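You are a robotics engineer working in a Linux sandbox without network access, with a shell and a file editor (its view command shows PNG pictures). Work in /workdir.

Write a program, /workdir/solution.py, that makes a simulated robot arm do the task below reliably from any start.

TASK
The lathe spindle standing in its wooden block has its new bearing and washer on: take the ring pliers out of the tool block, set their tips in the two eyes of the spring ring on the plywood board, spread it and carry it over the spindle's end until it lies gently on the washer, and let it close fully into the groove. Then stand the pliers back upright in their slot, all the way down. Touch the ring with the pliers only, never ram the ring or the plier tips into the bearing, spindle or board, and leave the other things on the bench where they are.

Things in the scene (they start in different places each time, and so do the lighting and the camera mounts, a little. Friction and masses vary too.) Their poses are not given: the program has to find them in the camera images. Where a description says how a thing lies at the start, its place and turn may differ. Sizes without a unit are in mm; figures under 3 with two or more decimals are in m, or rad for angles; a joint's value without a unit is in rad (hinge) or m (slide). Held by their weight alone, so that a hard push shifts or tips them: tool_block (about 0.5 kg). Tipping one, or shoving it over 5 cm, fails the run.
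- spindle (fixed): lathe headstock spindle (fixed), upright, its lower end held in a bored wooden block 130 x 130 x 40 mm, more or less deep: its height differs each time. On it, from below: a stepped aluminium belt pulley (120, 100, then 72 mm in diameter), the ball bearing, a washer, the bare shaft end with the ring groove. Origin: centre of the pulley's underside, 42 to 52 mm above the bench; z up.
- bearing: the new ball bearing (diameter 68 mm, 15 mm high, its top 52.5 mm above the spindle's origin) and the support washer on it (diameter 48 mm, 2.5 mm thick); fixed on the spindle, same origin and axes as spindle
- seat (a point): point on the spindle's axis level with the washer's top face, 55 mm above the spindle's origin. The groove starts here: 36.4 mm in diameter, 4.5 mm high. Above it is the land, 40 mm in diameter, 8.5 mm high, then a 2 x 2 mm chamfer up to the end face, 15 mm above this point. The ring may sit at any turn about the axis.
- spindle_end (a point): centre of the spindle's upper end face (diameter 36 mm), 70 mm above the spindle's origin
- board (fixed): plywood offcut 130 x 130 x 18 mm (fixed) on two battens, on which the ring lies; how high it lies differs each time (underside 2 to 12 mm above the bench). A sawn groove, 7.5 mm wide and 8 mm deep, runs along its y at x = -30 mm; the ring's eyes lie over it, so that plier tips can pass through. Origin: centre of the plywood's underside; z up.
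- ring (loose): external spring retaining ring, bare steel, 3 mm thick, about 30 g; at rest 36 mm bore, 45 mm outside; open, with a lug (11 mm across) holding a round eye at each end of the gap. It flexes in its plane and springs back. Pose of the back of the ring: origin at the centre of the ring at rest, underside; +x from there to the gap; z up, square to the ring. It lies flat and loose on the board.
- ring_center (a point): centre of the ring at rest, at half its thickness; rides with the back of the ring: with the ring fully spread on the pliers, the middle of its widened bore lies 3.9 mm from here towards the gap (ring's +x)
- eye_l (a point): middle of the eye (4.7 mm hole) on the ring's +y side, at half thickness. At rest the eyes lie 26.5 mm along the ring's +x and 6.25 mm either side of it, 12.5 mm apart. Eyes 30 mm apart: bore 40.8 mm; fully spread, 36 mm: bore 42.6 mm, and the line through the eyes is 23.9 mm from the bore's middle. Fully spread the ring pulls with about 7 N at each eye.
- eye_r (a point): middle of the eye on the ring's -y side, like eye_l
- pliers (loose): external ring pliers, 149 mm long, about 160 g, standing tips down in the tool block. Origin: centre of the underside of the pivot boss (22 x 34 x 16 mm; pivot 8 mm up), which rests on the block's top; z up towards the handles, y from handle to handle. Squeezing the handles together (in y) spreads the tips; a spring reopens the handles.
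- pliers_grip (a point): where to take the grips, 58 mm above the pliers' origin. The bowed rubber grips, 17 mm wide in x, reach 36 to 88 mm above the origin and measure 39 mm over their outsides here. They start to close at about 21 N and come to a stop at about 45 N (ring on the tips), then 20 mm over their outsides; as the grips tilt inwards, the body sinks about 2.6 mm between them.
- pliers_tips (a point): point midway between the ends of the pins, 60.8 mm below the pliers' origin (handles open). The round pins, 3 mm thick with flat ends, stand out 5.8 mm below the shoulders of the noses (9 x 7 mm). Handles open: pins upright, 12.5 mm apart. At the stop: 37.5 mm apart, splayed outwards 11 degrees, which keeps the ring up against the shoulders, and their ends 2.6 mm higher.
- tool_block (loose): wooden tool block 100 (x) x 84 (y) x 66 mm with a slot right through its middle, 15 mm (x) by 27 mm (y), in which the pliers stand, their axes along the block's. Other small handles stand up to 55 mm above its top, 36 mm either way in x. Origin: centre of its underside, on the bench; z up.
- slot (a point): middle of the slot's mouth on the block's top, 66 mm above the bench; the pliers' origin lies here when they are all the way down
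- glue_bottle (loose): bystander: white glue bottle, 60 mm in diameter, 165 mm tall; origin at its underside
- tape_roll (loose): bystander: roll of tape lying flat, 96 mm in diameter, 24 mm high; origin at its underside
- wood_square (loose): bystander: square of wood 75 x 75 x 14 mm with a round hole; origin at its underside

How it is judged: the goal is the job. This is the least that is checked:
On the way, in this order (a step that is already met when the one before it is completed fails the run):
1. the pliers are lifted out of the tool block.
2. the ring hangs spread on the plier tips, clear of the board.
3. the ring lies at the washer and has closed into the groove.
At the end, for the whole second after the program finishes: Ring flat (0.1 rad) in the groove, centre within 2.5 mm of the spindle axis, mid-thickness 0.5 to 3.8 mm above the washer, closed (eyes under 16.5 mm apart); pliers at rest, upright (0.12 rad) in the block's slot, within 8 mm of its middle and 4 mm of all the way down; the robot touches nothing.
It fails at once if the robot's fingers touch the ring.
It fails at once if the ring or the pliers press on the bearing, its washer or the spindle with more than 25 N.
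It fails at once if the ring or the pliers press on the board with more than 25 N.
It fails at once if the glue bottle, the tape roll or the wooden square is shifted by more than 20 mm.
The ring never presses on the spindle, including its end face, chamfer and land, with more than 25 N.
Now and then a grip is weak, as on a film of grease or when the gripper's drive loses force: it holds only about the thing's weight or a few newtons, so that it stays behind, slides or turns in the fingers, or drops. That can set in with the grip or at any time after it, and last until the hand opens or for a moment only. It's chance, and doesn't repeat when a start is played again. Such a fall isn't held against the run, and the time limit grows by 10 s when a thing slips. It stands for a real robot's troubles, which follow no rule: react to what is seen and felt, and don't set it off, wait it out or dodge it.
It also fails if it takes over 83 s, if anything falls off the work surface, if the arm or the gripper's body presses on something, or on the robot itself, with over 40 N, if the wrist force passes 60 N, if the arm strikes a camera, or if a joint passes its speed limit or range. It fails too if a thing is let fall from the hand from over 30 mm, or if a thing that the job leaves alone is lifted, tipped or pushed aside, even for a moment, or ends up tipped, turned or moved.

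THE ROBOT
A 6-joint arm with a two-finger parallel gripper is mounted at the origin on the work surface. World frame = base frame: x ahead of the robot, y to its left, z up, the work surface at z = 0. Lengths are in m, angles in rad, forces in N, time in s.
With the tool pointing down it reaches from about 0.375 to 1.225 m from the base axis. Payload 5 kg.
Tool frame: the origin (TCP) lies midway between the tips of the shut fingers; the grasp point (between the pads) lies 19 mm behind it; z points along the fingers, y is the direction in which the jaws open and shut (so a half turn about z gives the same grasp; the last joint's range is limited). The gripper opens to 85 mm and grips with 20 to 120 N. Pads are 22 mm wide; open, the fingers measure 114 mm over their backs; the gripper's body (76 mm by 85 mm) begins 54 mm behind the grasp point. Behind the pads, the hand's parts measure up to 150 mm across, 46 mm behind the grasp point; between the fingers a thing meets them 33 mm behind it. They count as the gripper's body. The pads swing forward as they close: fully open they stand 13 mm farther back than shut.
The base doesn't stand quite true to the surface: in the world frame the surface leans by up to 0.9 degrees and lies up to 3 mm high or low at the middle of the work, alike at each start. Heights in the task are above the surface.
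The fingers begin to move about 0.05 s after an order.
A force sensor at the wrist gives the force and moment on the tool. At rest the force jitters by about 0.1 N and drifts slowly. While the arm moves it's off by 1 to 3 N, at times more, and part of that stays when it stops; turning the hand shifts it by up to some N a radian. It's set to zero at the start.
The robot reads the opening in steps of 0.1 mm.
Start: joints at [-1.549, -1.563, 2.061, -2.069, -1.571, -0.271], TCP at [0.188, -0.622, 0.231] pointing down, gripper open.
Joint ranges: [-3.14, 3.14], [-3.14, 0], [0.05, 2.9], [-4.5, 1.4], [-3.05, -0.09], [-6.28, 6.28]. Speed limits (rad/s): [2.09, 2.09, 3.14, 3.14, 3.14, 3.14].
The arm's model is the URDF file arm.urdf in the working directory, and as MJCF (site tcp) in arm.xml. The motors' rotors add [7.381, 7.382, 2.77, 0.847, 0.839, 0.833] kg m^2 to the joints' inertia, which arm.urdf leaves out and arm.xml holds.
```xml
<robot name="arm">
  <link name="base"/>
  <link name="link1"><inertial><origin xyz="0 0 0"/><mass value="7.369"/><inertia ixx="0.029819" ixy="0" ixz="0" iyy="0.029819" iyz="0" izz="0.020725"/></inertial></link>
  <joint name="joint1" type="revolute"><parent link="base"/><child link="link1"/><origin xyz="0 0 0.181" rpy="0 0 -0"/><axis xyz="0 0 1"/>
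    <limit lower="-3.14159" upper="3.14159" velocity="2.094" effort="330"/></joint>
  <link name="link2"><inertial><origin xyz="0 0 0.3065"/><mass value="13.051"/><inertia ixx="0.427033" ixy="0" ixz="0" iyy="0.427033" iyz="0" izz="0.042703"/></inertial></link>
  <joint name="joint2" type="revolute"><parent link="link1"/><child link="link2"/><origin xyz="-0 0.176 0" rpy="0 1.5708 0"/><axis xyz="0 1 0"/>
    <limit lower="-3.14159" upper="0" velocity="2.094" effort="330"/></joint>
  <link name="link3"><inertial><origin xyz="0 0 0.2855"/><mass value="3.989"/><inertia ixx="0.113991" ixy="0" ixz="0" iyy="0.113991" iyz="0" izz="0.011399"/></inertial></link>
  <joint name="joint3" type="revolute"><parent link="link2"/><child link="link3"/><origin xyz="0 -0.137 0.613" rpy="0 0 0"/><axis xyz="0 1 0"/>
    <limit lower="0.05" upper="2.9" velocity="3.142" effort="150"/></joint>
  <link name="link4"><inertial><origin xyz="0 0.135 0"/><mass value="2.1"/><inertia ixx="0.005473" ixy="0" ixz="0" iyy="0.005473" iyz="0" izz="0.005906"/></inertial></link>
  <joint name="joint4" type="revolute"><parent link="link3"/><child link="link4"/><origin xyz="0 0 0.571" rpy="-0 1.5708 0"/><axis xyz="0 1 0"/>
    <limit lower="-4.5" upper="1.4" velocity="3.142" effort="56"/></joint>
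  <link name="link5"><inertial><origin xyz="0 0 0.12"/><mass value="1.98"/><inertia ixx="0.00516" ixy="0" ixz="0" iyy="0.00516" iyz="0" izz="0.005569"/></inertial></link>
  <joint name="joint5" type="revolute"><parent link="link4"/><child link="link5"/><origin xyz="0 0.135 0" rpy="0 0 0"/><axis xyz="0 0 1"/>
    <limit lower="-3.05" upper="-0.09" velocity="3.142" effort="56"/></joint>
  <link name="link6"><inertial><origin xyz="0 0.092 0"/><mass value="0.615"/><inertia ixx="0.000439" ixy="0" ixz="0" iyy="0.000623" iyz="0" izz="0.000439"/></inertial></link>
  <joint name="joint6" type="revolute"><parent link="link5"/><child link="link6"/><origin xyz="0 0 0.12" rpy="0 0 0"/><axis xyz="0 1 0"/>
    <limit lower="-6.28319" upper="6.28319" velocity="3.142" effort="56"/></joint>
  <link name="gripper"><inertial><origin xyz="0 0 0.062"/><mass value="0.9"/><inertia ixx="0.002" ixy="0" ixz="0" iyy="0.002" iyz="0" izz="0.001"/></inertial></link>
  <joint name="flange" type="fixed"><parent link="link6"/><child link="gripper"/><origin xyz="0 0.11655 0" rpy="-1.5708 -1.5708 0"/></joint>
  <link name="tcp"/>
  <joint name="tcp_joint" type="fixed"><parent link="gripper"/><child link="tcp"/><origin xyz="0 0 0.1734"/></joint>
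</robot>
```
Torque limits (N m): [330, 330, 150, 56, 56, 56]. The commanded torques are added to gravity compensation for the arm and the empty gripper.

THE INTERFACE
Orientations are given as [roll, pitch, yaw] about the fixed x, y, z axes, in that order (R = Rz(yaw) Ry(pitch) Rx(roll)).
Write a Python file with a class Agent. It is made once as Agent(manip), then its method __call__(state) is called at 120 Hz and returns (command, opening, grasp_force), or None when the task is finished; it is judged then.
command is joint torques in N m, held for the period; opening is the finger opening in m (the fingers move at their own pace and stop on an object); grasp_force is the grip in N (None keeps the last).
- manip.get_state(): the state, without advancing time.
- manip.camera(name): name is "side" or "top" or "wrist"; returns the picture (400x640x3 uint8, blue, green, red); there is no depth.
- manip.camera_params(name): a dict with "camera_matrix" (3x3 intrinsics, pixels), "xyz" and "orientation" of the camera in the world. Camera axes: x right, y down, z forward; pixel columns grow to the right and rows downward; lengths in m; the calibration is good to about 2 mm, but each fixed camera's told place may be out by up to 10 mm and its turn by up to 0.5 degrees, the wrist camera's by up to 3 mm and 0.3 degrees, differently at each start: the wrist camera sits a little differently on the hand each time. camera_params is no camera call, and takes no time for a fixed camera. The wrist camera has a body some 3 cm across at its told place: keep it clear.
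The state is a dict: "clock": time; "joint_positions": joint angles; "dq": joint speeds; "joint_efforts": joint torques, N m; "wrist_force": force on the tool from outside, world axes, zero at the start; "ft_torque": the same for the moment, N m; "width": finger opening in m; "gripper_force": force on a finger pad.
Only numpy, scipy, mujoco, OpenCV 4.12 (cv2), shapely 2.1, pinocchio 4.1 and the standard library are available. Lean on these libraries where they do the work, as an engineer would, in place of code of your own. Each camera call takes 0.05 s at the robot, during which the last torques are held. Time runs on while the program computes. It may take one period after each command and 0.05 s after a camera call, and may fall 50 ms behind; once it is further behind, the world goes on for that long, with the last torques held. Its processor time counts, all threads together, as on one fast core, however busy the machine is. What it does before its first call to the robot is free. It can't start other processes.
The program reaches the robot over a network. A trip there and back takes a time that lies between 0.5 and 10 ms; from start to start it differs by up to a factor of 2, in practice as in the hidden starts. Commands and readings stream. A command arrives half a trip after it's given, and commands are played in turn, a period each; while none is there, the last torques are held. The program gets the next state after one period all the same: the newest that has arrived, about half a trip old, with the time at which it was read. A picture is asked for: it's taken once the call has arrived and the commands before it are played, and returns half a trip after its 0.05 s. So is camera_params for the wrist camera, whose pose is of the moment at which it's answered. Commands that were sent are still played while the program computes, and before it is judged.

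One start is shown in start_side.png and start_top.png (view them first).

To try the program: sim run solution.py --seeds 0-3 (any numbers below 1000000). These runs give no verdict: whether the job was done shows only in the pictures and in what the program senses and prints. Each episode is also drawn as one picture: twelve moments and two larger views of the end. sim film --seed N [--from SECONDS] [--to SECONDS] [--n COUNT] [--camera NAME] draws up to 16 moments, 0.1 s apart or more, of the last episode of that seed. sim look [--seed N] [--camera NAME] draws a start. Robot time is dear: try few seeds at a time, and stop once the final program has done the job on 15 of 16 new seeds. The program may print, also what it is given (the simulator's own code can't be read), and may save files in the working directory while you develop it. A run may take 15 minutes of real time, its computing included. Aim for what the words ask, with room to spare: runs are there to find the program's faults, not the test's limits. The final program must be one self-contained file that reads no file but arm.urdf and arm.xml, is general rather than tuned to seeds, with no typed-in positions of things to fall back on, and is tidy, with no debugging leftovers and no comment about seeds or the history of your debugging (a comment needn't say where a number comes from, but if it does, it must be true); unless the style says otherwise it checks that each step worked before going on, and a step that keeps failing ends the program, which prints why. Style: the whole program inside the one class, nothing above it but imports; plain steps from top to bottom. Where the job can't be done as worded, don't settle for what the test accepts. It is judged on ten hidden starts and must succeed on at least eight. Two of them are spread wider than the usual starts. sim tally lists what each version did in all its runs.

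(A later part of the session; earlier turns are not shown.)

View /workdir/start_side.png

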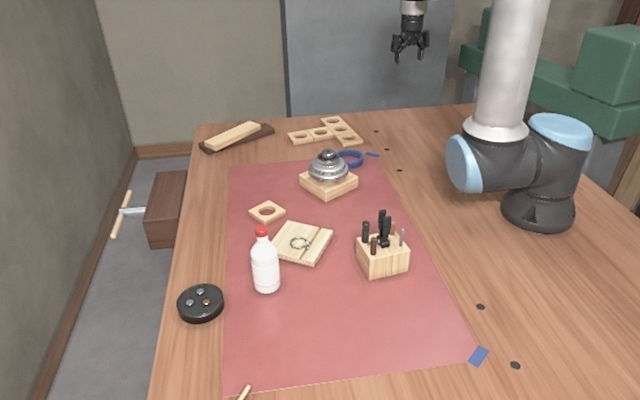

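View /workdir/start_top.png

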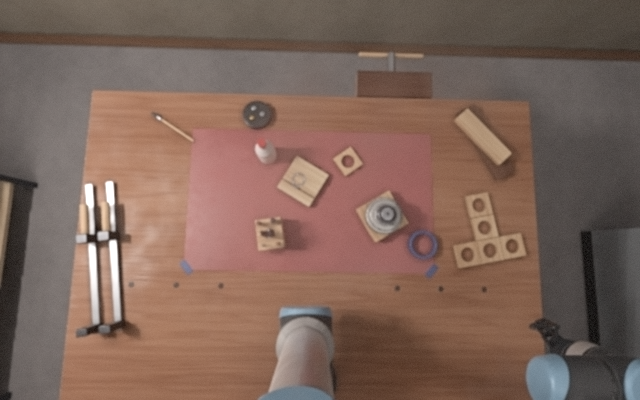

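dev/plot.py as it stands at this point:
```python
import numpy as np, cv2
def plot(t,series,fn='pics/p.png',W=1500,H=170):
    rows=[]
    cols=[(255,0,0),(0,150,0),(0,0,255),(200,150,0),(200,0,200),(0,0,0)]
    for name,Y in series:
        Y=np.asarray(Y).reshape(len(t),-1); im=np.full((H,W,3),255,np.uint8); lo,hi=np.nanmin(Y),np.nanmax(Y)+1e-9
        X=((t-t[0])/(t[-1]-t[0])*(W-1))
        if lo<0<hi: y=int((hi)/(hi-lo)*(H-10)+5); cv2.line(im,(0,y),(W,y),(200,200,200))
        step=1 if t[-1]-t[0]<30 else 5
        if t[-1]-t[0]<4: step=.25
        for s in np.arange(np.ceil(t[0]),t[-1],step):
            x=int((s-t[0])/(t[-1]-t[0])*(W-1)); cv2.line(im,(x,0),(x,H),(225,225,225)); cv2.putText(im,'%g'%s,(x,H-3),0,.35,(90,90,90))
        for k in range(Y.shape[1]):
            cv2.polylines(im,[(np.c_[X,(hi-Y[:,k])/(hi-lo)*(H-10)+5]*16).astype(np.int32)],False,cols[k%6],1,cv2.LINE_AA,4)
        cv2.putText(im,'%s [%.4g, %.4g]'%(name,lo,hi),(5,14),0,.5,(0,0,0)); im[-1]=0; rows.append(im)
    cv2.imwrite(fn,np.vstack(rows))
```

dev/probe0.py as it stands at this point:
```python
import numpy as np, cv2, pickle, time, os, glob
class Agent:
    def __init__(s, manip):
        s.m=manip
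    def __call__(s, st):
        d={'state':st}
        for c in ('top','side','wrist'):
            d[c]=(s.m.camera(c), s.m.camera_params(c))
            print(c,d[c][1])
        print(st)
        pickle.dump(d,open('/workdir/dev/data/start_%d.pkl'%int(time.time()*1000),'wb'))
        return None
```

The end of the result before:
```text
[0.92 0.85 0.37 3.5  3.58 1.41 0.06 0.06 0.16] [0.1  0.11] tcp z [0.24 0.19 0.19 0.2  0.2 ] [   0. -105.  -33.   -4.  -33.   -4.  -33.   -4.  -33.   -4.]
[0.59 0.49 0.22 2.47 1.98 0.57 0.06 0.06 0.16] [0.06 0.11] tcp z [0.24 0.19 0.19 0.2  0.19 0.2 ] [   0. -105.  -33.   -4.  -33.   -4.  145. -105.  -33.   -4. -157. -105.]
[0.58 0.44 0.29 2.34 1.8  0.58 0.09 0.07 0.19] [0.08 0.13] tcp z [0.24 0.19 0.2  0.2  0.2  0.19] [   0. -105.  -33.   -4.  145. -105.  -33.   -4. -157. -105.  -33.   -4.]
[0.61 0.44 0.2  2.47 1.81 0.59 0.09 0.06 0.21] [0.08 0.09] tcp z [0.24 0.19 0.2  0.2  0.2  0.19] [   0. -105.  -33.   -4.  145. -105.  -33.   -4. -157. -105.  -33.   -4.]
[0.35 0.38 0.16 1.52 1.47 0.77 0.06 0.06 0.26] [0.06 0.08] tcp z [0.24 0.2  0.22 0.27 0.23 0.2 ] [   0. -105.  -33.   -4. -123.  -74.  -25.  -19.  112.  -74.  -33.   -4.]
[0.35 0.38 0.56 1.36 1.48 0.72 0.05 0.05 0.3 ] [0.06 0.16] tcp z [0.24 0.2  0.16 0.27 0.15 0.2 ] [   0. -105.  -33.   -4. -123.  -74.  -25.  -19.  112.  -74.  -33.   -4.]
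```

```bash
cd /workdir; cat > solution.py <<'E'
import cv2
import mujoco
import numpy as np
from scipy.optimize import least_squares
from scipy.spatial.transform import Rotation


class Agent:
    """Fits a spring ring into a spindle's groove with ring pliers."""

    class StepFailed(Exception):
        """A step that did not work out."""

    DT = 1 / 120
    BANDWIDTH = 15.0
    JOINT_DAMPING = np.array([4.5, 4.0, 1.5, 0.55, 0.55, 0.55])
    JOINT_PACE = np.array([0.7, 0.6, 0.8, 1.0, 1.0, 1.25])
    UP = np.array([0.0, 0.0, 1.0])

    SURVEY_HEIGHT = 0.195
    CARRY_HEIGHT = 0.285
    GRASP_HEIGHT = 0.040
    TIP_REACH = 0.1008
    PIN_LENGTH = 0.0058
    EYE_RADIUS = 0.0265
    RING_THICKNESS = 0.003

    def __init__(self, manip):
        self.manip = manip
        self.model = mujoco.MjModel.from_xml_path("arm.xml")
        self.model.opt.gravity[:] = 0
        self.data = mujoco.MjData(self.model)
        self.state = manip.get_state()
        self.q_goal = np.array(self.state["joint_positions"])
        self.position, self.rotation = self.hand_pose(self.q_goal)
        self.recent_goals = [self.q_goal] * 4
        self.speed_errors = [np.zeros(6)] * 3
        self.bias_torque = np.zeros(6)
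        self.compliant = False
        self.pausing = False
        self.push = 0.0
        self.opening, self.grip_force = 0.085, 20.0
        self.steps = self.job()

    def __call__(self, state):
        self.state = state
        try:
            next(self.steps)
        except StopIteration:
            return None
        except self.StepFailed as reason:
            print(f"Stopped at {state['clock']:.1f} s: {reason}")
            return None
        return self.torques(), self.opening, self.grip_force

    def note(self, *a):
        pass

    # ---- The job

    def job(self):
        spindle, board, block = yield from self.find_things()
        yield from self.measure_spindle(spindle)
        yield from self.measure_ring(board)
        yield from self.measure_block(block)
        yield from self.take_pliers()
        yield from self.set_tips_in_eyes()
        yield from self.spread_and_lift_ring()
        yield from self.lay_ring_on_washer()
        yield from self.close_ring()
        yield from self.return_pliers()

    def find_things(self):
        told = self.manip.camera_params("wrist")
        self.lens = np.array(told["camera_matrix"])
        self.mount = (self.rotation.T @ (told["xyz"] - self.position),
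                      self.rotation.T @ Rotation.from_euler("xyz", told["orientation"]).as_matrix())
        top = self.manip.camera_params("top")
        view = {"image": self.manip.camera("top"), "lens": np.array(top["camera_matrix"]),
                "camera": (np.array(top["xyz"]), Rotation.from_euler("xyz", top["orientation"]).as_matrix())}
        self.pausing = True
        yield
        step = 0.004
        points = np.stack(np.broadcast_arrays(np.arange(0.25, 0.95, step)[:, None],
                                              np.arange(-0.62, 0.62, step), 0.06), -1)
        colour = cv2.GaussianBlur(self.sample(view, points), (0, 0), 0.7)
        blue, green, red = np.moveaxis(np.log(colour + 8), -1, 0)
        redness, yellowness = red - green, green - blue
        light = colour.mean(2) / np.median(colour.mean(2))
        wood = np.clip((yellowness - redness + 0.15) / 0.3, 0, 1)
        grey = np.clip(1.5 - np.hypot(redness, yellowness) / 0.15, 0, 1)
        dark = np.clip((0.75 - light) / 0.3, 0, 1)

        def around(feature, inner, outer):
            axis = np.arange(-int(outer / step), int(outer / step) + 1) * step
            radius = np.hypot(axis[:, None], axis)
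            kernel = ((radius >= inner) & (radius <= outer)).astype(np.float32)
            return cv2.filter2D(feature, -1, kernel / kernel.sum())

        metal = grey * (1 - dark)
        scores = [around(metal, 0, 0.055) - around(metal, 0.075, 0.1),
                  around(wood * (1 - dark), 0, 0.06) - 0.5 * around(wood, 0.095, 0.11),
                  around(dark * np.clip((0.35 - redness) / 0.15, 0, 1), 0, 0.02) * around(wood * (1 - grey), 0.025, 0.045)]
        free = (points[..., 0] > 0.33) & (points[..., 0] < 0.85) & (abs(points[..., 1]) < 0.53)
        places = []
        for score in scores:
            best = points[np.unravel_index((score * free).argmax(), score.shape)]
            free &= np.linalg.norm(points - best, axis=2) > 0.1
            places.append(best[:2])
        self.pausing = False
        self.note("top", places)
        return places

    def measure_spindle(self, place):
        end = np.r_[place, 0.117]
        heading = np.arctan2(place[1], place[0]) - 0.3
        yield from self.swing(*self.aim(end, (0.08, 0.024, 0.12), heading - 1.2))
        view = yield from self.look()
        pulley, score = self.search(view, self.greyness, lambda u, v: np.hypot(u, v) - 0.06,
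                                    np.r_[place, 0.065, 0], size=0.07, reach=0.04, step=0.002)
        self.note("pulley", pulley, score)
        if score < 0.5:
            raise self.StepFailed("the spindle is not where the top camera saw it")
        end[:2] = pulley[:2]
        sightings = []
        for spot, turn, pitch, roll in [(None, 0, 0, 0),
                                        ((0.01, 0, 0.085), -1.2, 0, 0), ((0.06, -0.06, 0.08), -0.6, 0, -0.45),
                                        ((0, 0, 0.14), 0, -0.3, 0), ((0.06, 0.1, 0.08), 0.6, 0, 0.45),
                                        ((0.01, 0, 0.085), 1.2, 0, 0)]:
            if spot:
                yield from self.swing(*self.aim(end, spot, heading + turn, pitch, roll))
                view = yield from self.look()
            hole, score = self.search(view, self.darkness, self.hole_shape, np.r_[end, 0], size=0.009, reach=0.009)
            hole, quality = self.fit([view], self.hole_shape, hole, free=[0, 1], size=0.009)
            self.note("hole", hole, score, quality)
            if score > 0.6 and quality > 0.85:
                sightings.append((view["hand"], self.project(view, hole[:3])))
                end, mount, error = self.calibrate(sightings, end)
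        self.note("cal", end, mount[0] - self.mount[0], error)
        if len(sightings) < 4 or error > 0.5:
            raise self.StepFailed("the spindle's centre hole could not be measured")
        self.spindle_end, self.mount = end, mount

    def measure_ring(self, place):
        centre = np.r_[place, 0.028]
        heading = np.arctan2(place[1], place[0]) - 0.3
        yield from self.swing(*self.aim(centre, (0.03, 0, 0.18), heading, 0, 0.4))
        views = [(yield from self.look())]
        ring, score = self.search(views[0], self.greyness, self.ring_shape, np.r_[centre, 0], size=0.034, reach=0.06,
                                  turns=np.arange(0, 2 * np.pi, 0.2))
        self.note("ring search", ring, score)
        yield from self.swing(*self.aim(ring[:3], (0.03, 0, 0.19), heading, 0, -0.4))
        views.append((yield from self.look()))
        other, score = self.search(views[1], self.greyness, self.ring_shape, ring, size=0.034, reach=0.015)
        ring[:3] = self.triangulate(views, [ring[:3], other[:3]])
        self.ring, quality = self.fit(views, self.ring_shape, ring, free=[0, 1, 2, 3], size=0.036)
        self.note("ring", ring, score, self.ring, quality)
        if quality < 0.8:
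            raise self.StepFailed("the ring was not found on the board")

    def measure_block(self, place):
        block = np.r_[place, 0.066, 0.0]
        for turns in (np.arange(-np.pi / 2, np.pi / 2, 0.08), np.arange(-0.2, 0.21, 0.04)):
            yield from self.swing(*self.aim(block[:3], np.r_[self.mount[0][:2], 0.13], block[3]))
            view = yield from self.look()
            grips, score = self.search(view, self.darkness, self.grips_shape, np.r_[block[:2], 0.11, block[3]],
                                       size=0.03, reach=0.035, turns=turns)
            block, support = self.fit_block_top(view, np.r_[grips[:2], block[2], grips[3]])
            self.note("block", grips, score, block, support)
        if support < 0.5:
            raise self.StepFailed("the tool block was not found")
        self.slot = block

    def take_pliers(self):
        slot, upright = self.slot[:3], self.pointing_down(self.slot[3])
        self.opening = 0.06
        yield from self.move(slot + 0.115 * self.UP, upright)
        yield from self.move(slot + self.GRASP_HEIGHT * self.UP)
        self.compliant = True
        for self.opening in np.linspace(0.06, 0.03, 60):
            yield
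        yield from self.wait(0.2)
        self.hold_width = self.state["width"]
        self.note("grip", self.hold_width, self.state["gripper_force"])
        self.compliant = False
        yield from self.move(np.r_[slot[:2], self.CARRY_HEIGHT], speed=0.14)
        self.tips = np.array([0, 0, self.TIP_REACH])

    def set_tips_in_eyes(self):
        level = self.pointing_down(self.wrap(self.ring[3] + np.pi))
        board_top = self.ring[2] - self.RING_THICKNESS
        beside = np.r_[self.ring[:2], board_top] - level[:, 0] * (self.EYE_RADIUS + 0.017) - level @ self.tips
        yield from self.swing(np.r_[beside[:2], self.CARRY_HEIGHT], level)
        yield from self.move(beside + 0.012 * self.UP)
        view = yield from self.look()
        self.measure_tips(view)
        height = yield from self.feel_down(0.018)
        self.tips[2] = height - board_top
        self.note("touch", self.tips)
        yield from self.move(np.r_[beside[:2], height + 0.008])
        view = yield from self.look()
        self.measure_tips(view)
        self.ring, quality = self.fit([view], self.ring_shape, self.ring, free=[0, 1, 3], size=0.036)
        self.note("ring again", self.ring, quality)
        level = self.pointing_down(self.wrap(self.ring[3] + np.pi))
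        eyes = self.ring[:3] - level[:, 0] * self.EYE_RADIUS - level @ self.tips
        yield from self.move(eyes + 0.003 * self.UP, level)
        yield from self.look()
        height = yield from self.feel_down(0.011)
        self.note("in", eyes[2] - height)
        yield from self.look()

    def measure_tips(self, view):
        position, rotation = view["hand"]
        shoulders = position + rotation @ (self.tips - self.PIN_LENGTH * self.UP)
        guess = np.r_[shoulders, np.arctan2(rotation[1, 0], rotation[0, 0])]
        noses, score = self.search(view, self.darkness, self.noses_shape, guess, size=0.016, reach=0.008, step=0.0005, window=self.noses_window)
        noses, quality = self.fit([view], self.noses_shape, np.r_[noses, 0.00625], free=[0, 1, 4], size=0.018, window=self.noses_window)
        self.tips[:2] = (rotation.T @ (noses[:3] - position))[:2]
        self.note("tips", self.tips, noses[4], score, quality)

    def spread_and_lift_ring(self):
        self.opening = self.hold_width
        yield from self.press(0.1, 0.7)
        self.grip_force = 60.0
        for self.opening in np.linspace(self.hold_width, 0.014, 170):
            yield from self.press(self.DT, 0.7)
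        yield from self.press(0.2, 0.7)
        self.note("spread", self.state["width"], self.state["gripper_force"], self.position)
        self.sink = self.position[2] - self.ring[2] + self.PIN_LENGTH - self.tips[2]
        yield from self.look()
        yield from self.move(self.position + 0.02 * self.UP)
        view = yield from self.look()
        position, rotation = view["hand"]
        self.bore = self.tips + [0.0239, 0, self.sink - self.PIN_LENGTH]
        guess = np.r_[position + rotation @ self.bore, self.ring[3]]
        ring, quality = self.fit([view], self.spread_ring_shape, guess, free=[0, 1], size=0.03, window=lambda u, v: u < 0.012)
        self.note("bore", self.sink, self.bore, rotation.T @ (ring[:3] - position), quality)

    def lay_ring_on_washer(self):
        over = self.spindle_end - self.rotation @ self.bore + self.RING_THICKNESS * self.UP
        yield from self.move(np.r_[self.position[:2], self.CARRY_HEIGHT])
        yield from self.swing(np.r_[over[:2], self.CARRY_HEIGHT], self.rotation)
        yield from self.move(over + 0.006 * self.UP)
        yield from self.look()
        height = yield from self.feel_down(0.026)
        self.note("washer", over[2] - height)
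        yield from self.press(0.3, 2.0)
        self.note("washer", over[2] - self.position[2])
        yield from self.look()

    def close_ring(self):
        start = self.position.copy()
        for share, self.opening in zip(np.linspace(0, 1, 200), np.linspace(self.state["width"], self.hold_width, 200)):
            self.position[:2] = start[:2] - share * 0.0024 * self.rotation[:2, 0]
            yield from self.press(self.DT, 2.0)
        yield from self.press(0.15, 2.0)
        self.grip_force, self.opening = 20.0, 0.03
        yield from self.press(0.15, 2.0)
        self.note("closed", self.state["width"], self.state["gripper_force"], self.position - start)
        yield from self.look()
        yield from self.move(self.position + 0.025 * self.UP, speed=0.03)
        yield from self.move(np.r_[self.position[:2], self.CARRY_HEIGHT])
        yield from self.look()

    def return_pliers(self):
        upright = self.pointing_down(self.slot[3])
        over = self.slot[:3] - upright @ self.tips
        yield from self.swing(np.r_[over[:2], self.CARRY_HEIGHT], upright)
        yield from self.move(over + 0.01 * self.UP)
        yield from self.look()
        yield from self.move(over - 0.055 * self.UP, speed=0.04)
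        height = yield from self.feel_down(0.012)
        self.note("down", over[2] - height)
        for self.opening in np.linspace(self.hold_width, 0.06, 60):
            yield
        yield from self.wait(0.15)
        yield from self.move(self.slot[:3] + 0.13 * self.UP)
        yield from self.look()

    # ---- Outlines

    @staticmethod
    def hole_shape(u, v):
        return np.hypot(u, v) - 0.0045

    @staticmethod
    def ring_shape(u, v):
        band = np.maximum(abs(np.hypot(u, v) - 0.02025) - 0.00225, np.minimum(0.0025 - abs(v), u))
        lugs = abs(np.hypot(u - 0.0265, abs(v) - 0.00625) - 0.003925) - 0.001575
        return np.minimum(band, lugs)

    @staticmethod
    def spread_ring_shape(u, v):
        return abs(np.hypot(u, v) - 0.02355) - 0.00225

    @staticmethod
    def grips_shape(u, v):
        return np.maximum(abs(u) - 0.0095, abs(v) - 0.019)

    @staticmethod
    def noses_shape(u, v, half_spacing=0.00625):
        noses = []
        for middle in (-half_spacing, half_spacing):
            slant = (0.0275 + middle) / 0.076
            noses.append(np.maximum(u - 0.0045, np.maximum(middle - 0.0035 - v, v - middle - 0.0035 - slant * (0.0045 - u))))
        return np.minimum(*noses)

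    @staticmethod
    def noses_window(u, v):
        return (u > -0.001) & (u < 0.009)

    # ---- Seeing

    def look(self):
        yield from self.wait(0.15)
        self.pausing = True
        yield
        view = {"image": self.manip.camera("wrist"), "lens": self.lens,
                "hand": self.hand_pose(self.state["joint_positions"])}
        self.pausing = False
        return view

    def camera_pose(self, view, mount=None):
        if "camera" in view:
            return view["camera"]
        (position, rotation), (offset, turn) = view["hand"], mount or self.mount
        return position + rotation @ offset, rotation @ turn

    def project(self, view, points, mount=None):
        origin, axes = self.camera_pose(view, mount)
        pixels = (points - origin) @ (axes @ view["lens"].T)
        return pixels[..., :2] / pixels[..., 2:]

    def sample(self, view, points):
        return cv2.remap(view["image"], self.project(view, points).astype(np.float32), None,
                         cv2.INTER_LINEAR, borderMode=cv2.BORDER_REPLICATE).astype(np.float32)

    @staticmethod
    def darkness(colour):
        return -colour.mean(-1)

    @staticmethod
    def greyness(colour):
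        return -np.log((colour[..., 2] + 8) / (colour[..., 0] + 8)).clip(0, 0.35)

    @staticmethod
    def local(x, y, yaw):
        return x * np.cos(yaw) + y * np.sin(yaw), y * np.cos(yaw) - x * np.sin(yaw)

    def search(self, view, feature, shape, guess, size, reach, step=0.001, turns=(0.0,), window=None):
        half, spare = round(size / step), round(reach / step)
        axis = np.arange(-half - spare, half + spare + 1) * step
        x, y = self.local(axis[:, None], axis, -guess[3])
        image = feature(self.sample(view, guess[:3] + np.stack([x, y, 0 * x], -1)))
        axis = axis[spare:-spare]
        best = (guess, -1.0)
        for turn in turns:
            u, v = self.local(axis[:, None], axis, turn)
            template = np.clip(0.5 - shape(u, v) / 0.002, 0, 1).astype(np.float32)
            mask = window(u, v).astype(np.float32) if window else None
            scores = np.nan_to_num(cv2.matchTemplate(image, template, cv2.TM_CCOEFF_NORMED, mask=mask), posinf=0)
            row, column = np.unravel_index(scores.argmax(), scores.shape)
            if scores[row, column] > best[1]:
                shift = self.local((row - spare) * step, (column - spare) * step, -guess[3])
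                best = (guess + np.r_[shift, 0, turn], scores[row, column])
        return best

    def fit(self, views, shape, guess, free, size, window=None):
        def on_plane(origin, rays, pose):
            points = origin + rays * (pose[2] - origin[2]) / rays[:, 2:] - pose[:3]
            return self.local(points[:, 0], points[:, 1], pose[3])

        def misfit(values):
            pose[free] = values
            parts = []
            for origin, rays, basis, blur in patches:
                cover = np.tanh(shape(*on_plane(origin, rays, pose), *pose[4:]) / blur)
                cover = (cover - cover.mean()) / (cover.std() + 1e-9)
                parts.append(cover - basis @ (basis.T @ cover))
            return np.concatenate(parts)

        pose = np.array(guess, float)
        for _ in range(2):
            patches = []
            for view in views:
                origin, axes = self.camera_pose(view)
                corners = self.project(view, pose[:3] + size * np.array([[1, 1, 0], [1, -1, 0], [-1, 1, 0], [-1, -1, 0]]))
                limit = np.array(view["image"].shape[1::-1])
                low, high = (np.clip(c, 0, limit).astype(int) for c in (corners.min(0), corners.max(0)))
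                rows, columns = np.mgrid[low[1]:high[1], low[0]:high[0]].reshape(2, -1)
                rays = np.c_[columns, rows, np.ones(len(rows))] @ (axes @ np.linalg.inv(view["lens"])).T
                u, v = on_plane(origin, rays, pose)
                near = (shape(u, v, *pose[4:]) < 0.004) & (window(u, v) if window else True)
                if near.sum() < 30:
                    return pose, 0.0
                colour = view["image"][rows[near], columns[near]].astype(float)
                basis = np.linalg.qr(np.c_[np.ones(len(colour)), colour, colour[:, :2] / (colour[:, 2:] + 8)])[0]
                blur = np.linalg.norm(pose[:3] - origin) / view["lens"][0, 0]
                patches.append((origin, rays[near], basis, blur))
            scale = np.array([0.001, 0.001, 0.001, 0.04, 0.001])[free]
            result = least_squares(misfit, pose[free], x_scale=scale, max_nfev=8, ftol=1e-4)
            pose[free] = result.x
        return pose, np.sqrt(max(0.0, 1 - np.mean(result.fun ** 2)))

    def triangulate(self, views, points):
        across, target = np.zeros((3, 3)), np.zeros(3)
        for view, point in zip(views, points):
            ray = point - self.camera_pose(view)[0]
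            projector = np.eye(3) - np.outer(ray, ray) / (ray @ ray)
            across, target = across + projector, target + projector @ point
        return np.linalg.solve(across, target)

    def calibrate(self, sightings, point):
        def mount(x):
            return self.mount[0] + x[3:6], self.mount[1] @ cv2.Rodrigues(x[6:])[0]

        def misfit(x):
            errors = [self.project({"hand": hand, "lens": self.lens}, point + x[:3], mount(x)) - pixel
                      for hand, pixel in sightings]
            return np.r_[np.ravel(errors), 0.12 * x / np.repeat([0.02, 0.002, 0.004], 3)]

        result = least_squares(misfit, np.zeros(9), x_scale=0.001, method="lm")
        return point + result.x[:3], mount(result.x), np.sqrt(np.mean(result.fun[:-9] ** 2))

    def fit_block_top(self, view, guess):
        along = np.linspace(-0.9, 0.9, 30)
        normals = np.repeat([[1.0, 0], [-1, 0], [0, 1], [0, -1]], len(along), axis=0)
        half = np.array([0.05, 0.042])
        outline = (normals + normals[:, ::-1] * np.tile(along, 4)[:, None]) * half
        pose, origin = np.array(guess), self.camera_pose(view)[0]
        for reach in (0.007, 0.003, 0.002):
            offsets = np.arange(-reach, reach + 1e-6, 0.00025)
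            lines = outline[:, None] + normals[:, None] * offsets[:, None]
            x, y = self.local(lines[..., 0], lines[..., 1], -pose[3])
            points = pose[:3] + np.stack([x, y, 0 * x], -1)
            colour = cv2.GaussianBlur(self.sample(view, points), (0, 0), sigmaX=2, sigmaY=0.5)
            slope = np.gradient(colour, axis=1)
            hue = np.gradient(np.log(colour[..., 1:] / colour[..., :1]), axis=1)
            strength = np.linalg.norm(slope, axis=2) / colour.mean(2) + 4 * np.linalg.norm(hue, axis=2)
            rays = points[np.arange(len(points)), strength.argmax(1)] - origin

            def misfit(p):
                edge = origin + rays * (p[2] - origin[2]) / rays[:, 2:] - p[:3]
                return ((np.c_[self.local(edge[:, 0], edge[:, 1], p[3])] - outline) * normals).sum(1)

            result = least_squares(misfit, pose, x_scale=[0.001, 0.001, 0.005, 0.02], loss="cauchy", f_scale=reach / 6, max_nfev=15)
            pose = result.x
        return pose, np.mean(abs(result.fun) < 0.0006)

    # ---- Moving

    @staticmethod
    def wrap(angle):
        return (angle + np.pi) % (2 * np.pi) - np.pi

    @staticmethod
    def pointing_down(yaw, pitch=0.0, roll=0.0):
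        return (Rotation.from_euler("ZX", [yaw, np.pi]) * Rotation.from_euler("yx", [pitch, roll])).as_matrix()

    def aim(self, target, spot, yaw, pitch=0.0, roll=0.0):
        rotation = self.pointing_down(yaw, pitch, roll)
        return target - rotation @ spot, rotation

    def wait(self, seconds):
        for _ in range(round(seconds / self.DT)):
            yield

    def ease(self, seconds):
        t = np.linspace(0, 1, round(seconds / self.DT) + 1)[1:]
        return t ** 3 * (10 - 15 * t + 6 * t ** 2)

    def swing(self, position, rotation):
        self.compliant, self.push = False, 0.0
        start = goal = self.q_goal
        turn = cv2.Rodrigues(rotation @ self.rotation.T)[0]
        for share in np.linspace(0.1, 1, 10):
            goal = self.solve_joints(self.position + share * (position - self.position),
                                     cv2.Rodrigues(share * turn)[0] @ self.rotation, goal, 3)
        slowest = np.max(abs(goal - start) / self.JOINT_PACE)
        for share in self.ease(max(0.4, slowest, 1.15 * np.sqrt(slowest))):
            self.q_goal = start + share * (goal - start)
            yield
        self.position, self.rotation = np.array(position), rotation

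    def move(self, position, rotation=None, speed=0.2):
        self.compliant, self.push = False, 0.0
        start, start_rotation = self.position, self.rotation
        turn = cv2.Rodrigues((start_rotation if rotation is None else rotation) @ start_rotation.T)[0]
        distance = np.linalg.norm(position - start)
        for share in self.ease(max(0.35, distance / speed, 2.4 * np.sqrt(distance), 1.5 * np.sqrt(np.linalg.norm(turn)))):
            self.position = start + share * (position - start)
            self.rotation = cv2.Rodrigues(share * turn)[0] @ start_rotation
            self.q_goal = self.solve_joints(self.position, self.rotation, self.q_goal)
            yield

    def feel_down(self, distance, speed=0.01):
        forces = []
        for _ in range(24):
            forces.append(self.state["wrist_force"][2])
            yield
        self.compliant = True
        floor, pace = self.position[2] - distance, 0.0
        while self.position[2] > floor:
            pace = min(speed, pace + 0.08 * self.DT)
            self.position = self.position - pace * self.DT * self.UP
            self.q_goal = self.solve_joints(self.position, self.rotation, self.q_goal)
            yield
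            height = self.hand_pose(self.state["joint_positions"])[0][2]
            if height - self.position[2] > 0.001:
                self.note("contact", self.state["wrist_force"][2] - np.mean(forces))
                return height
        return floor

    def press(self, seconds, force):
        self.compliant, self.push = True, force
        for _ in range(round(seconds / self.DT)):
            height = self.hand_pose(self.state["joint_positions"])[0][2]
            self.position = self.position + 7 * self.DT * (height - self.position[2]) * self.UP
            self.q_goal = self.solve_joints(self.position, self.rotation, self.q_goal)
            yield

    def hand_pose(self, q):
        self.data.qpos[:] = q
        mujoco.mj_kinematics(self.model, self.data)
        return self.data.site_xpos[0].copy(), self.data.site_xmat[0].reshape(3, 3).copy()

    def jacobian(self):
        jacobian = np.zeros((6, 6))
        mujoco.mj_comPos(self.model, self.data)
        mujoco.mj_jacSite(self.model, self.data, jacobian[:3], jacobian[3:], 0)
        return jacobian

    def solve_joints(self, position, rotation, q, rounds=2):
        for _ in range(rounds):
            now, turned = self.hand_pose(q)
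            error = np.r_[position - now, Rotation.from_matrix(rotation @ turned.T).as_rotvec()]
            q = q + np.clip(np.linalg.solve(self.jacobian(), error), -0.4, 0.4)
        return q

    def torques(self):
        goals = self.recent_goals = self.recent_goals[1:] + [self.q_goal]
        speed = (goals[2] - goals[0]) / (2 * self.DT)
        acceleration = (goals[3] - 2 * goals[2] + goals[1]) / self.DT ** 2
        error = goals[1] - self.state["joint_positions"]
        self.speed_errors = [speed - self.state["dq"]] + self.speed_errors[:2]
        speed_error = np.array([0.6, 0.25, 0.15]) @ self.speed_errors
        self.data.qpos[:], self.data.qvel[:] = self.state["joint_positions"], speed
        mujoco.mj_forward(self.model, self.data)
        spring, drive = np.zeros(6), np.zeros(6)
        mujoco.mj_mulM(self.model, self.data, spring, self.BANDWIDTH ** 2 * error)
        mujoco.mj_mulM(self.model, self.data, drive, acceleration + 1.6 * self.BANDWIDTH * speed_error)
        steady = self.bias_torque - self.push * self.jacobian()[2]
        if self.pausing:
            return steady
        if not self.compliant:
            self.bias_torque = self.bias_torque + 3 * self.DT * spring
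        return steady + spring + drive + self.data.qfrc_bias + self.JOINT_DAMPING * speed
E
cat > dev/wrap.py <<'E'

import pickle, time, os
_A=Agent
class Agent(_A):
    def __init__(s,manip):
        s._dir='/workdir/dev/data/run_%d_%d'%(time.time()*1000,os.getpid()); os.makedirs(s._dir)
        s._f=open(s._dir+'/log.bin','wb',buffering=0); s._v=open(s._dir+'/views.pkl','wb',buffering=0)
        np.set_printoptions(precision=2,suppress=True,linewidth=200)
        print('DIR',s._dir); s._n=0
        super().__init__(manip)
    def note(s,*a):
        print('%.1f'%s.state['clock'],*[x if isinstance(x,str) else np.round(np.array(x,float)*1e3,2) for x in a])
    def look(s,*a,**k):
        v=yield from super().look(*a,**k)
        pickle.dump((s.state['clock'],v,{k:x for k,x in s.__dict__.items() if k in('mount','tips','ring','slot','spindle_end','bore','lens')}),s._v); s._n+=1
        return v
    def __call__(s,st):
        r=super().__call__(st)
        p=s.hand_pose(st['joint_positions'])[0]; g=s.hand_pose(s.recent_goals[1])[0]
        s._f.write(np.r_[st['clock'],p,g,st['wrist_force'],st['ft_torque'],st['width'],st['gripper_force'],s.opening,st['joint_positions']].tobytes())
        return r
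E
cat > dev/go.sh <<'E'
#!/bin/bash
cd /workdir; cat ${SRC:-solution.py} dev/wrap.py > dev/logged.py; sim run dev/logged.py --seeds $1 | tee dev/last.txt
awk '/^seed [0-9]+:/{s=$2; sub(":","",s)} /DIR/{print s,$2}' dev/last.txt | while read s d; do ln -sfn $d dev/data/s$s; done
E
chmod +x dev/go.sh
cat > dev/show.py <<'E'
import sys,pickle,numpy as np,cv2
sys.path.insert(0,'/workdir/dev')
from plot import plot
def views(s):
    V=[];f=open(f'/workdir/dev/data/s{s}/views.pkl','rb')
    while True:
        try: V.append(pickle.load(f))
        except EOFError: return V
def log(s): return np.fromfile(f'/workdir/dev/data/s{s}/log.bin').reshape(-1,22)
def sheet(ims,n,fn='/workdir/pics/m.png'):
    ims=list(ims)
    while len(ims)%n: ims.append(ims[0]*0)
    cv2.imwrite(fn,np.vstack([np.hstack(ims[i:i+n]) for i in range(0,len(ims),n)]))
def crop(v,t='',z=3):
    im=cv2.resize(v['image'][110:270,220:380],None,fx=z,fy=z,interpolation=cv2.INTER_CUBIC); cv2.putText(im,t,(4,16),0,.55,(0,255,255),2); return im
if __name__=='__main__':
    s=sys.argv[1];t0=float(sys.argv[2]);t1=float(sys.argv[3])
    L=log(s);L=L[(L[:,0]>t0)&(L[:,0]<t1)]
    plot(L[:,0],[('z',L[:,3]),('err mm',(L[:,1:4]-L[:,4:7])*1e3),('F',L[:,7:10]),('M',L[:,10:13]),('w',L[:,[13,15]]),('gf',L[:,14])],H=150)
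    V=[crop(v,'%.1f'%t) for t,v,_ in views(s) if t0<t<t1]
    if V: sheet(V,4)
E
dev/go.sh 0
```

```text
seed 0: ran (43.08 s)
  peaks (forces smoothed over 0.04 s; joint_speed as a share of its limit): {'wrist_N': 5.14, 'joint_speed': 0.63}
  printed:
    DIR /workdir/dev/data/run_1799218933357_7681
    0.1 top [[ 550.  348.]
     [ 558.  124.]
     [ 530. -240.]]
    3.0 pulley [542. 346.  65.   0.] 963.5
    3.0 hole [541.56 346.22 117.     0.  ] 959.04 988.3
    3.7 hole [541.55 344.97 117.01   0.  ] 878.41 987.17
    4.7 hole [541.56 345.92 113.23   0.  ] 954.28 985.41
    5.8 hole [542.22 344.18 113.42   0.  ] 973.9 988.29
    7.0 hole [543.77 343.45 111.73   0.  ] 934.11 985.49
    7.9 hole [544.35 343.52 111.53   0.  ] 965.14 984.02
    7.9 cal [543.26 345.72 111.59] [ 0.97 -2.01  1.78] 58.23
    9.3 ring search [ 556.  115.   28. 3400.] 878.03
    10.7 ring [ 555.35  116.18   25.68 3400.  ] 853.51 [ 555.42  116.42   26.53 3425.89] 921.29
    12.4 block [ 523.  -236.   110.  -370.8] 716.71 [ 521.17 -235.07   63.41 -496.82] 858.33
    13.4 block [ 521.1  -237.3   110.   -496.82] 727.48 [ 521.21 -235.08   63.19 -499.07] 875.0
    15.5 grip 38.22 20336.11
    18.9 tips [ -0.98   0.79 100.8 ] 6.36 882.95 948.6
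    20.6 contact 5489.07
    20.6 touch [ -0.98   0.79 100.31]
    21.1 tips [ -1.1    0.99 100.31] 6.59 777.37 904.26
    21.1 ring again [ 555.45  115.79   26.53 3416.27] 924.02
    22.9 contact 7272.42
    22.9 in 5.58
    24.9 spread 17.16 58535.29 [530.73 109.85 124.03]
    25.6 bore 2.98 [22.8   0.99 97.5 ] [24.05  0.9  97.5 ] 962.27
    30.8 contact 5314.69
    30.8 washer 15.62
    31.1 washer 15.58
    33.3 closed 38.35 20090.04 [-2.31 -0.65 -2.04]
    40.2 contact 9568.3
    40.2 down 60.16
seed 0 drawn, picture: /workdir/pics/film_7_0.png
1 run
```

```bash
cd /workdir; python3 dev/show.py 0 14 44
```

View /workdir/pics/m.png

View /workdir/pics/p.png

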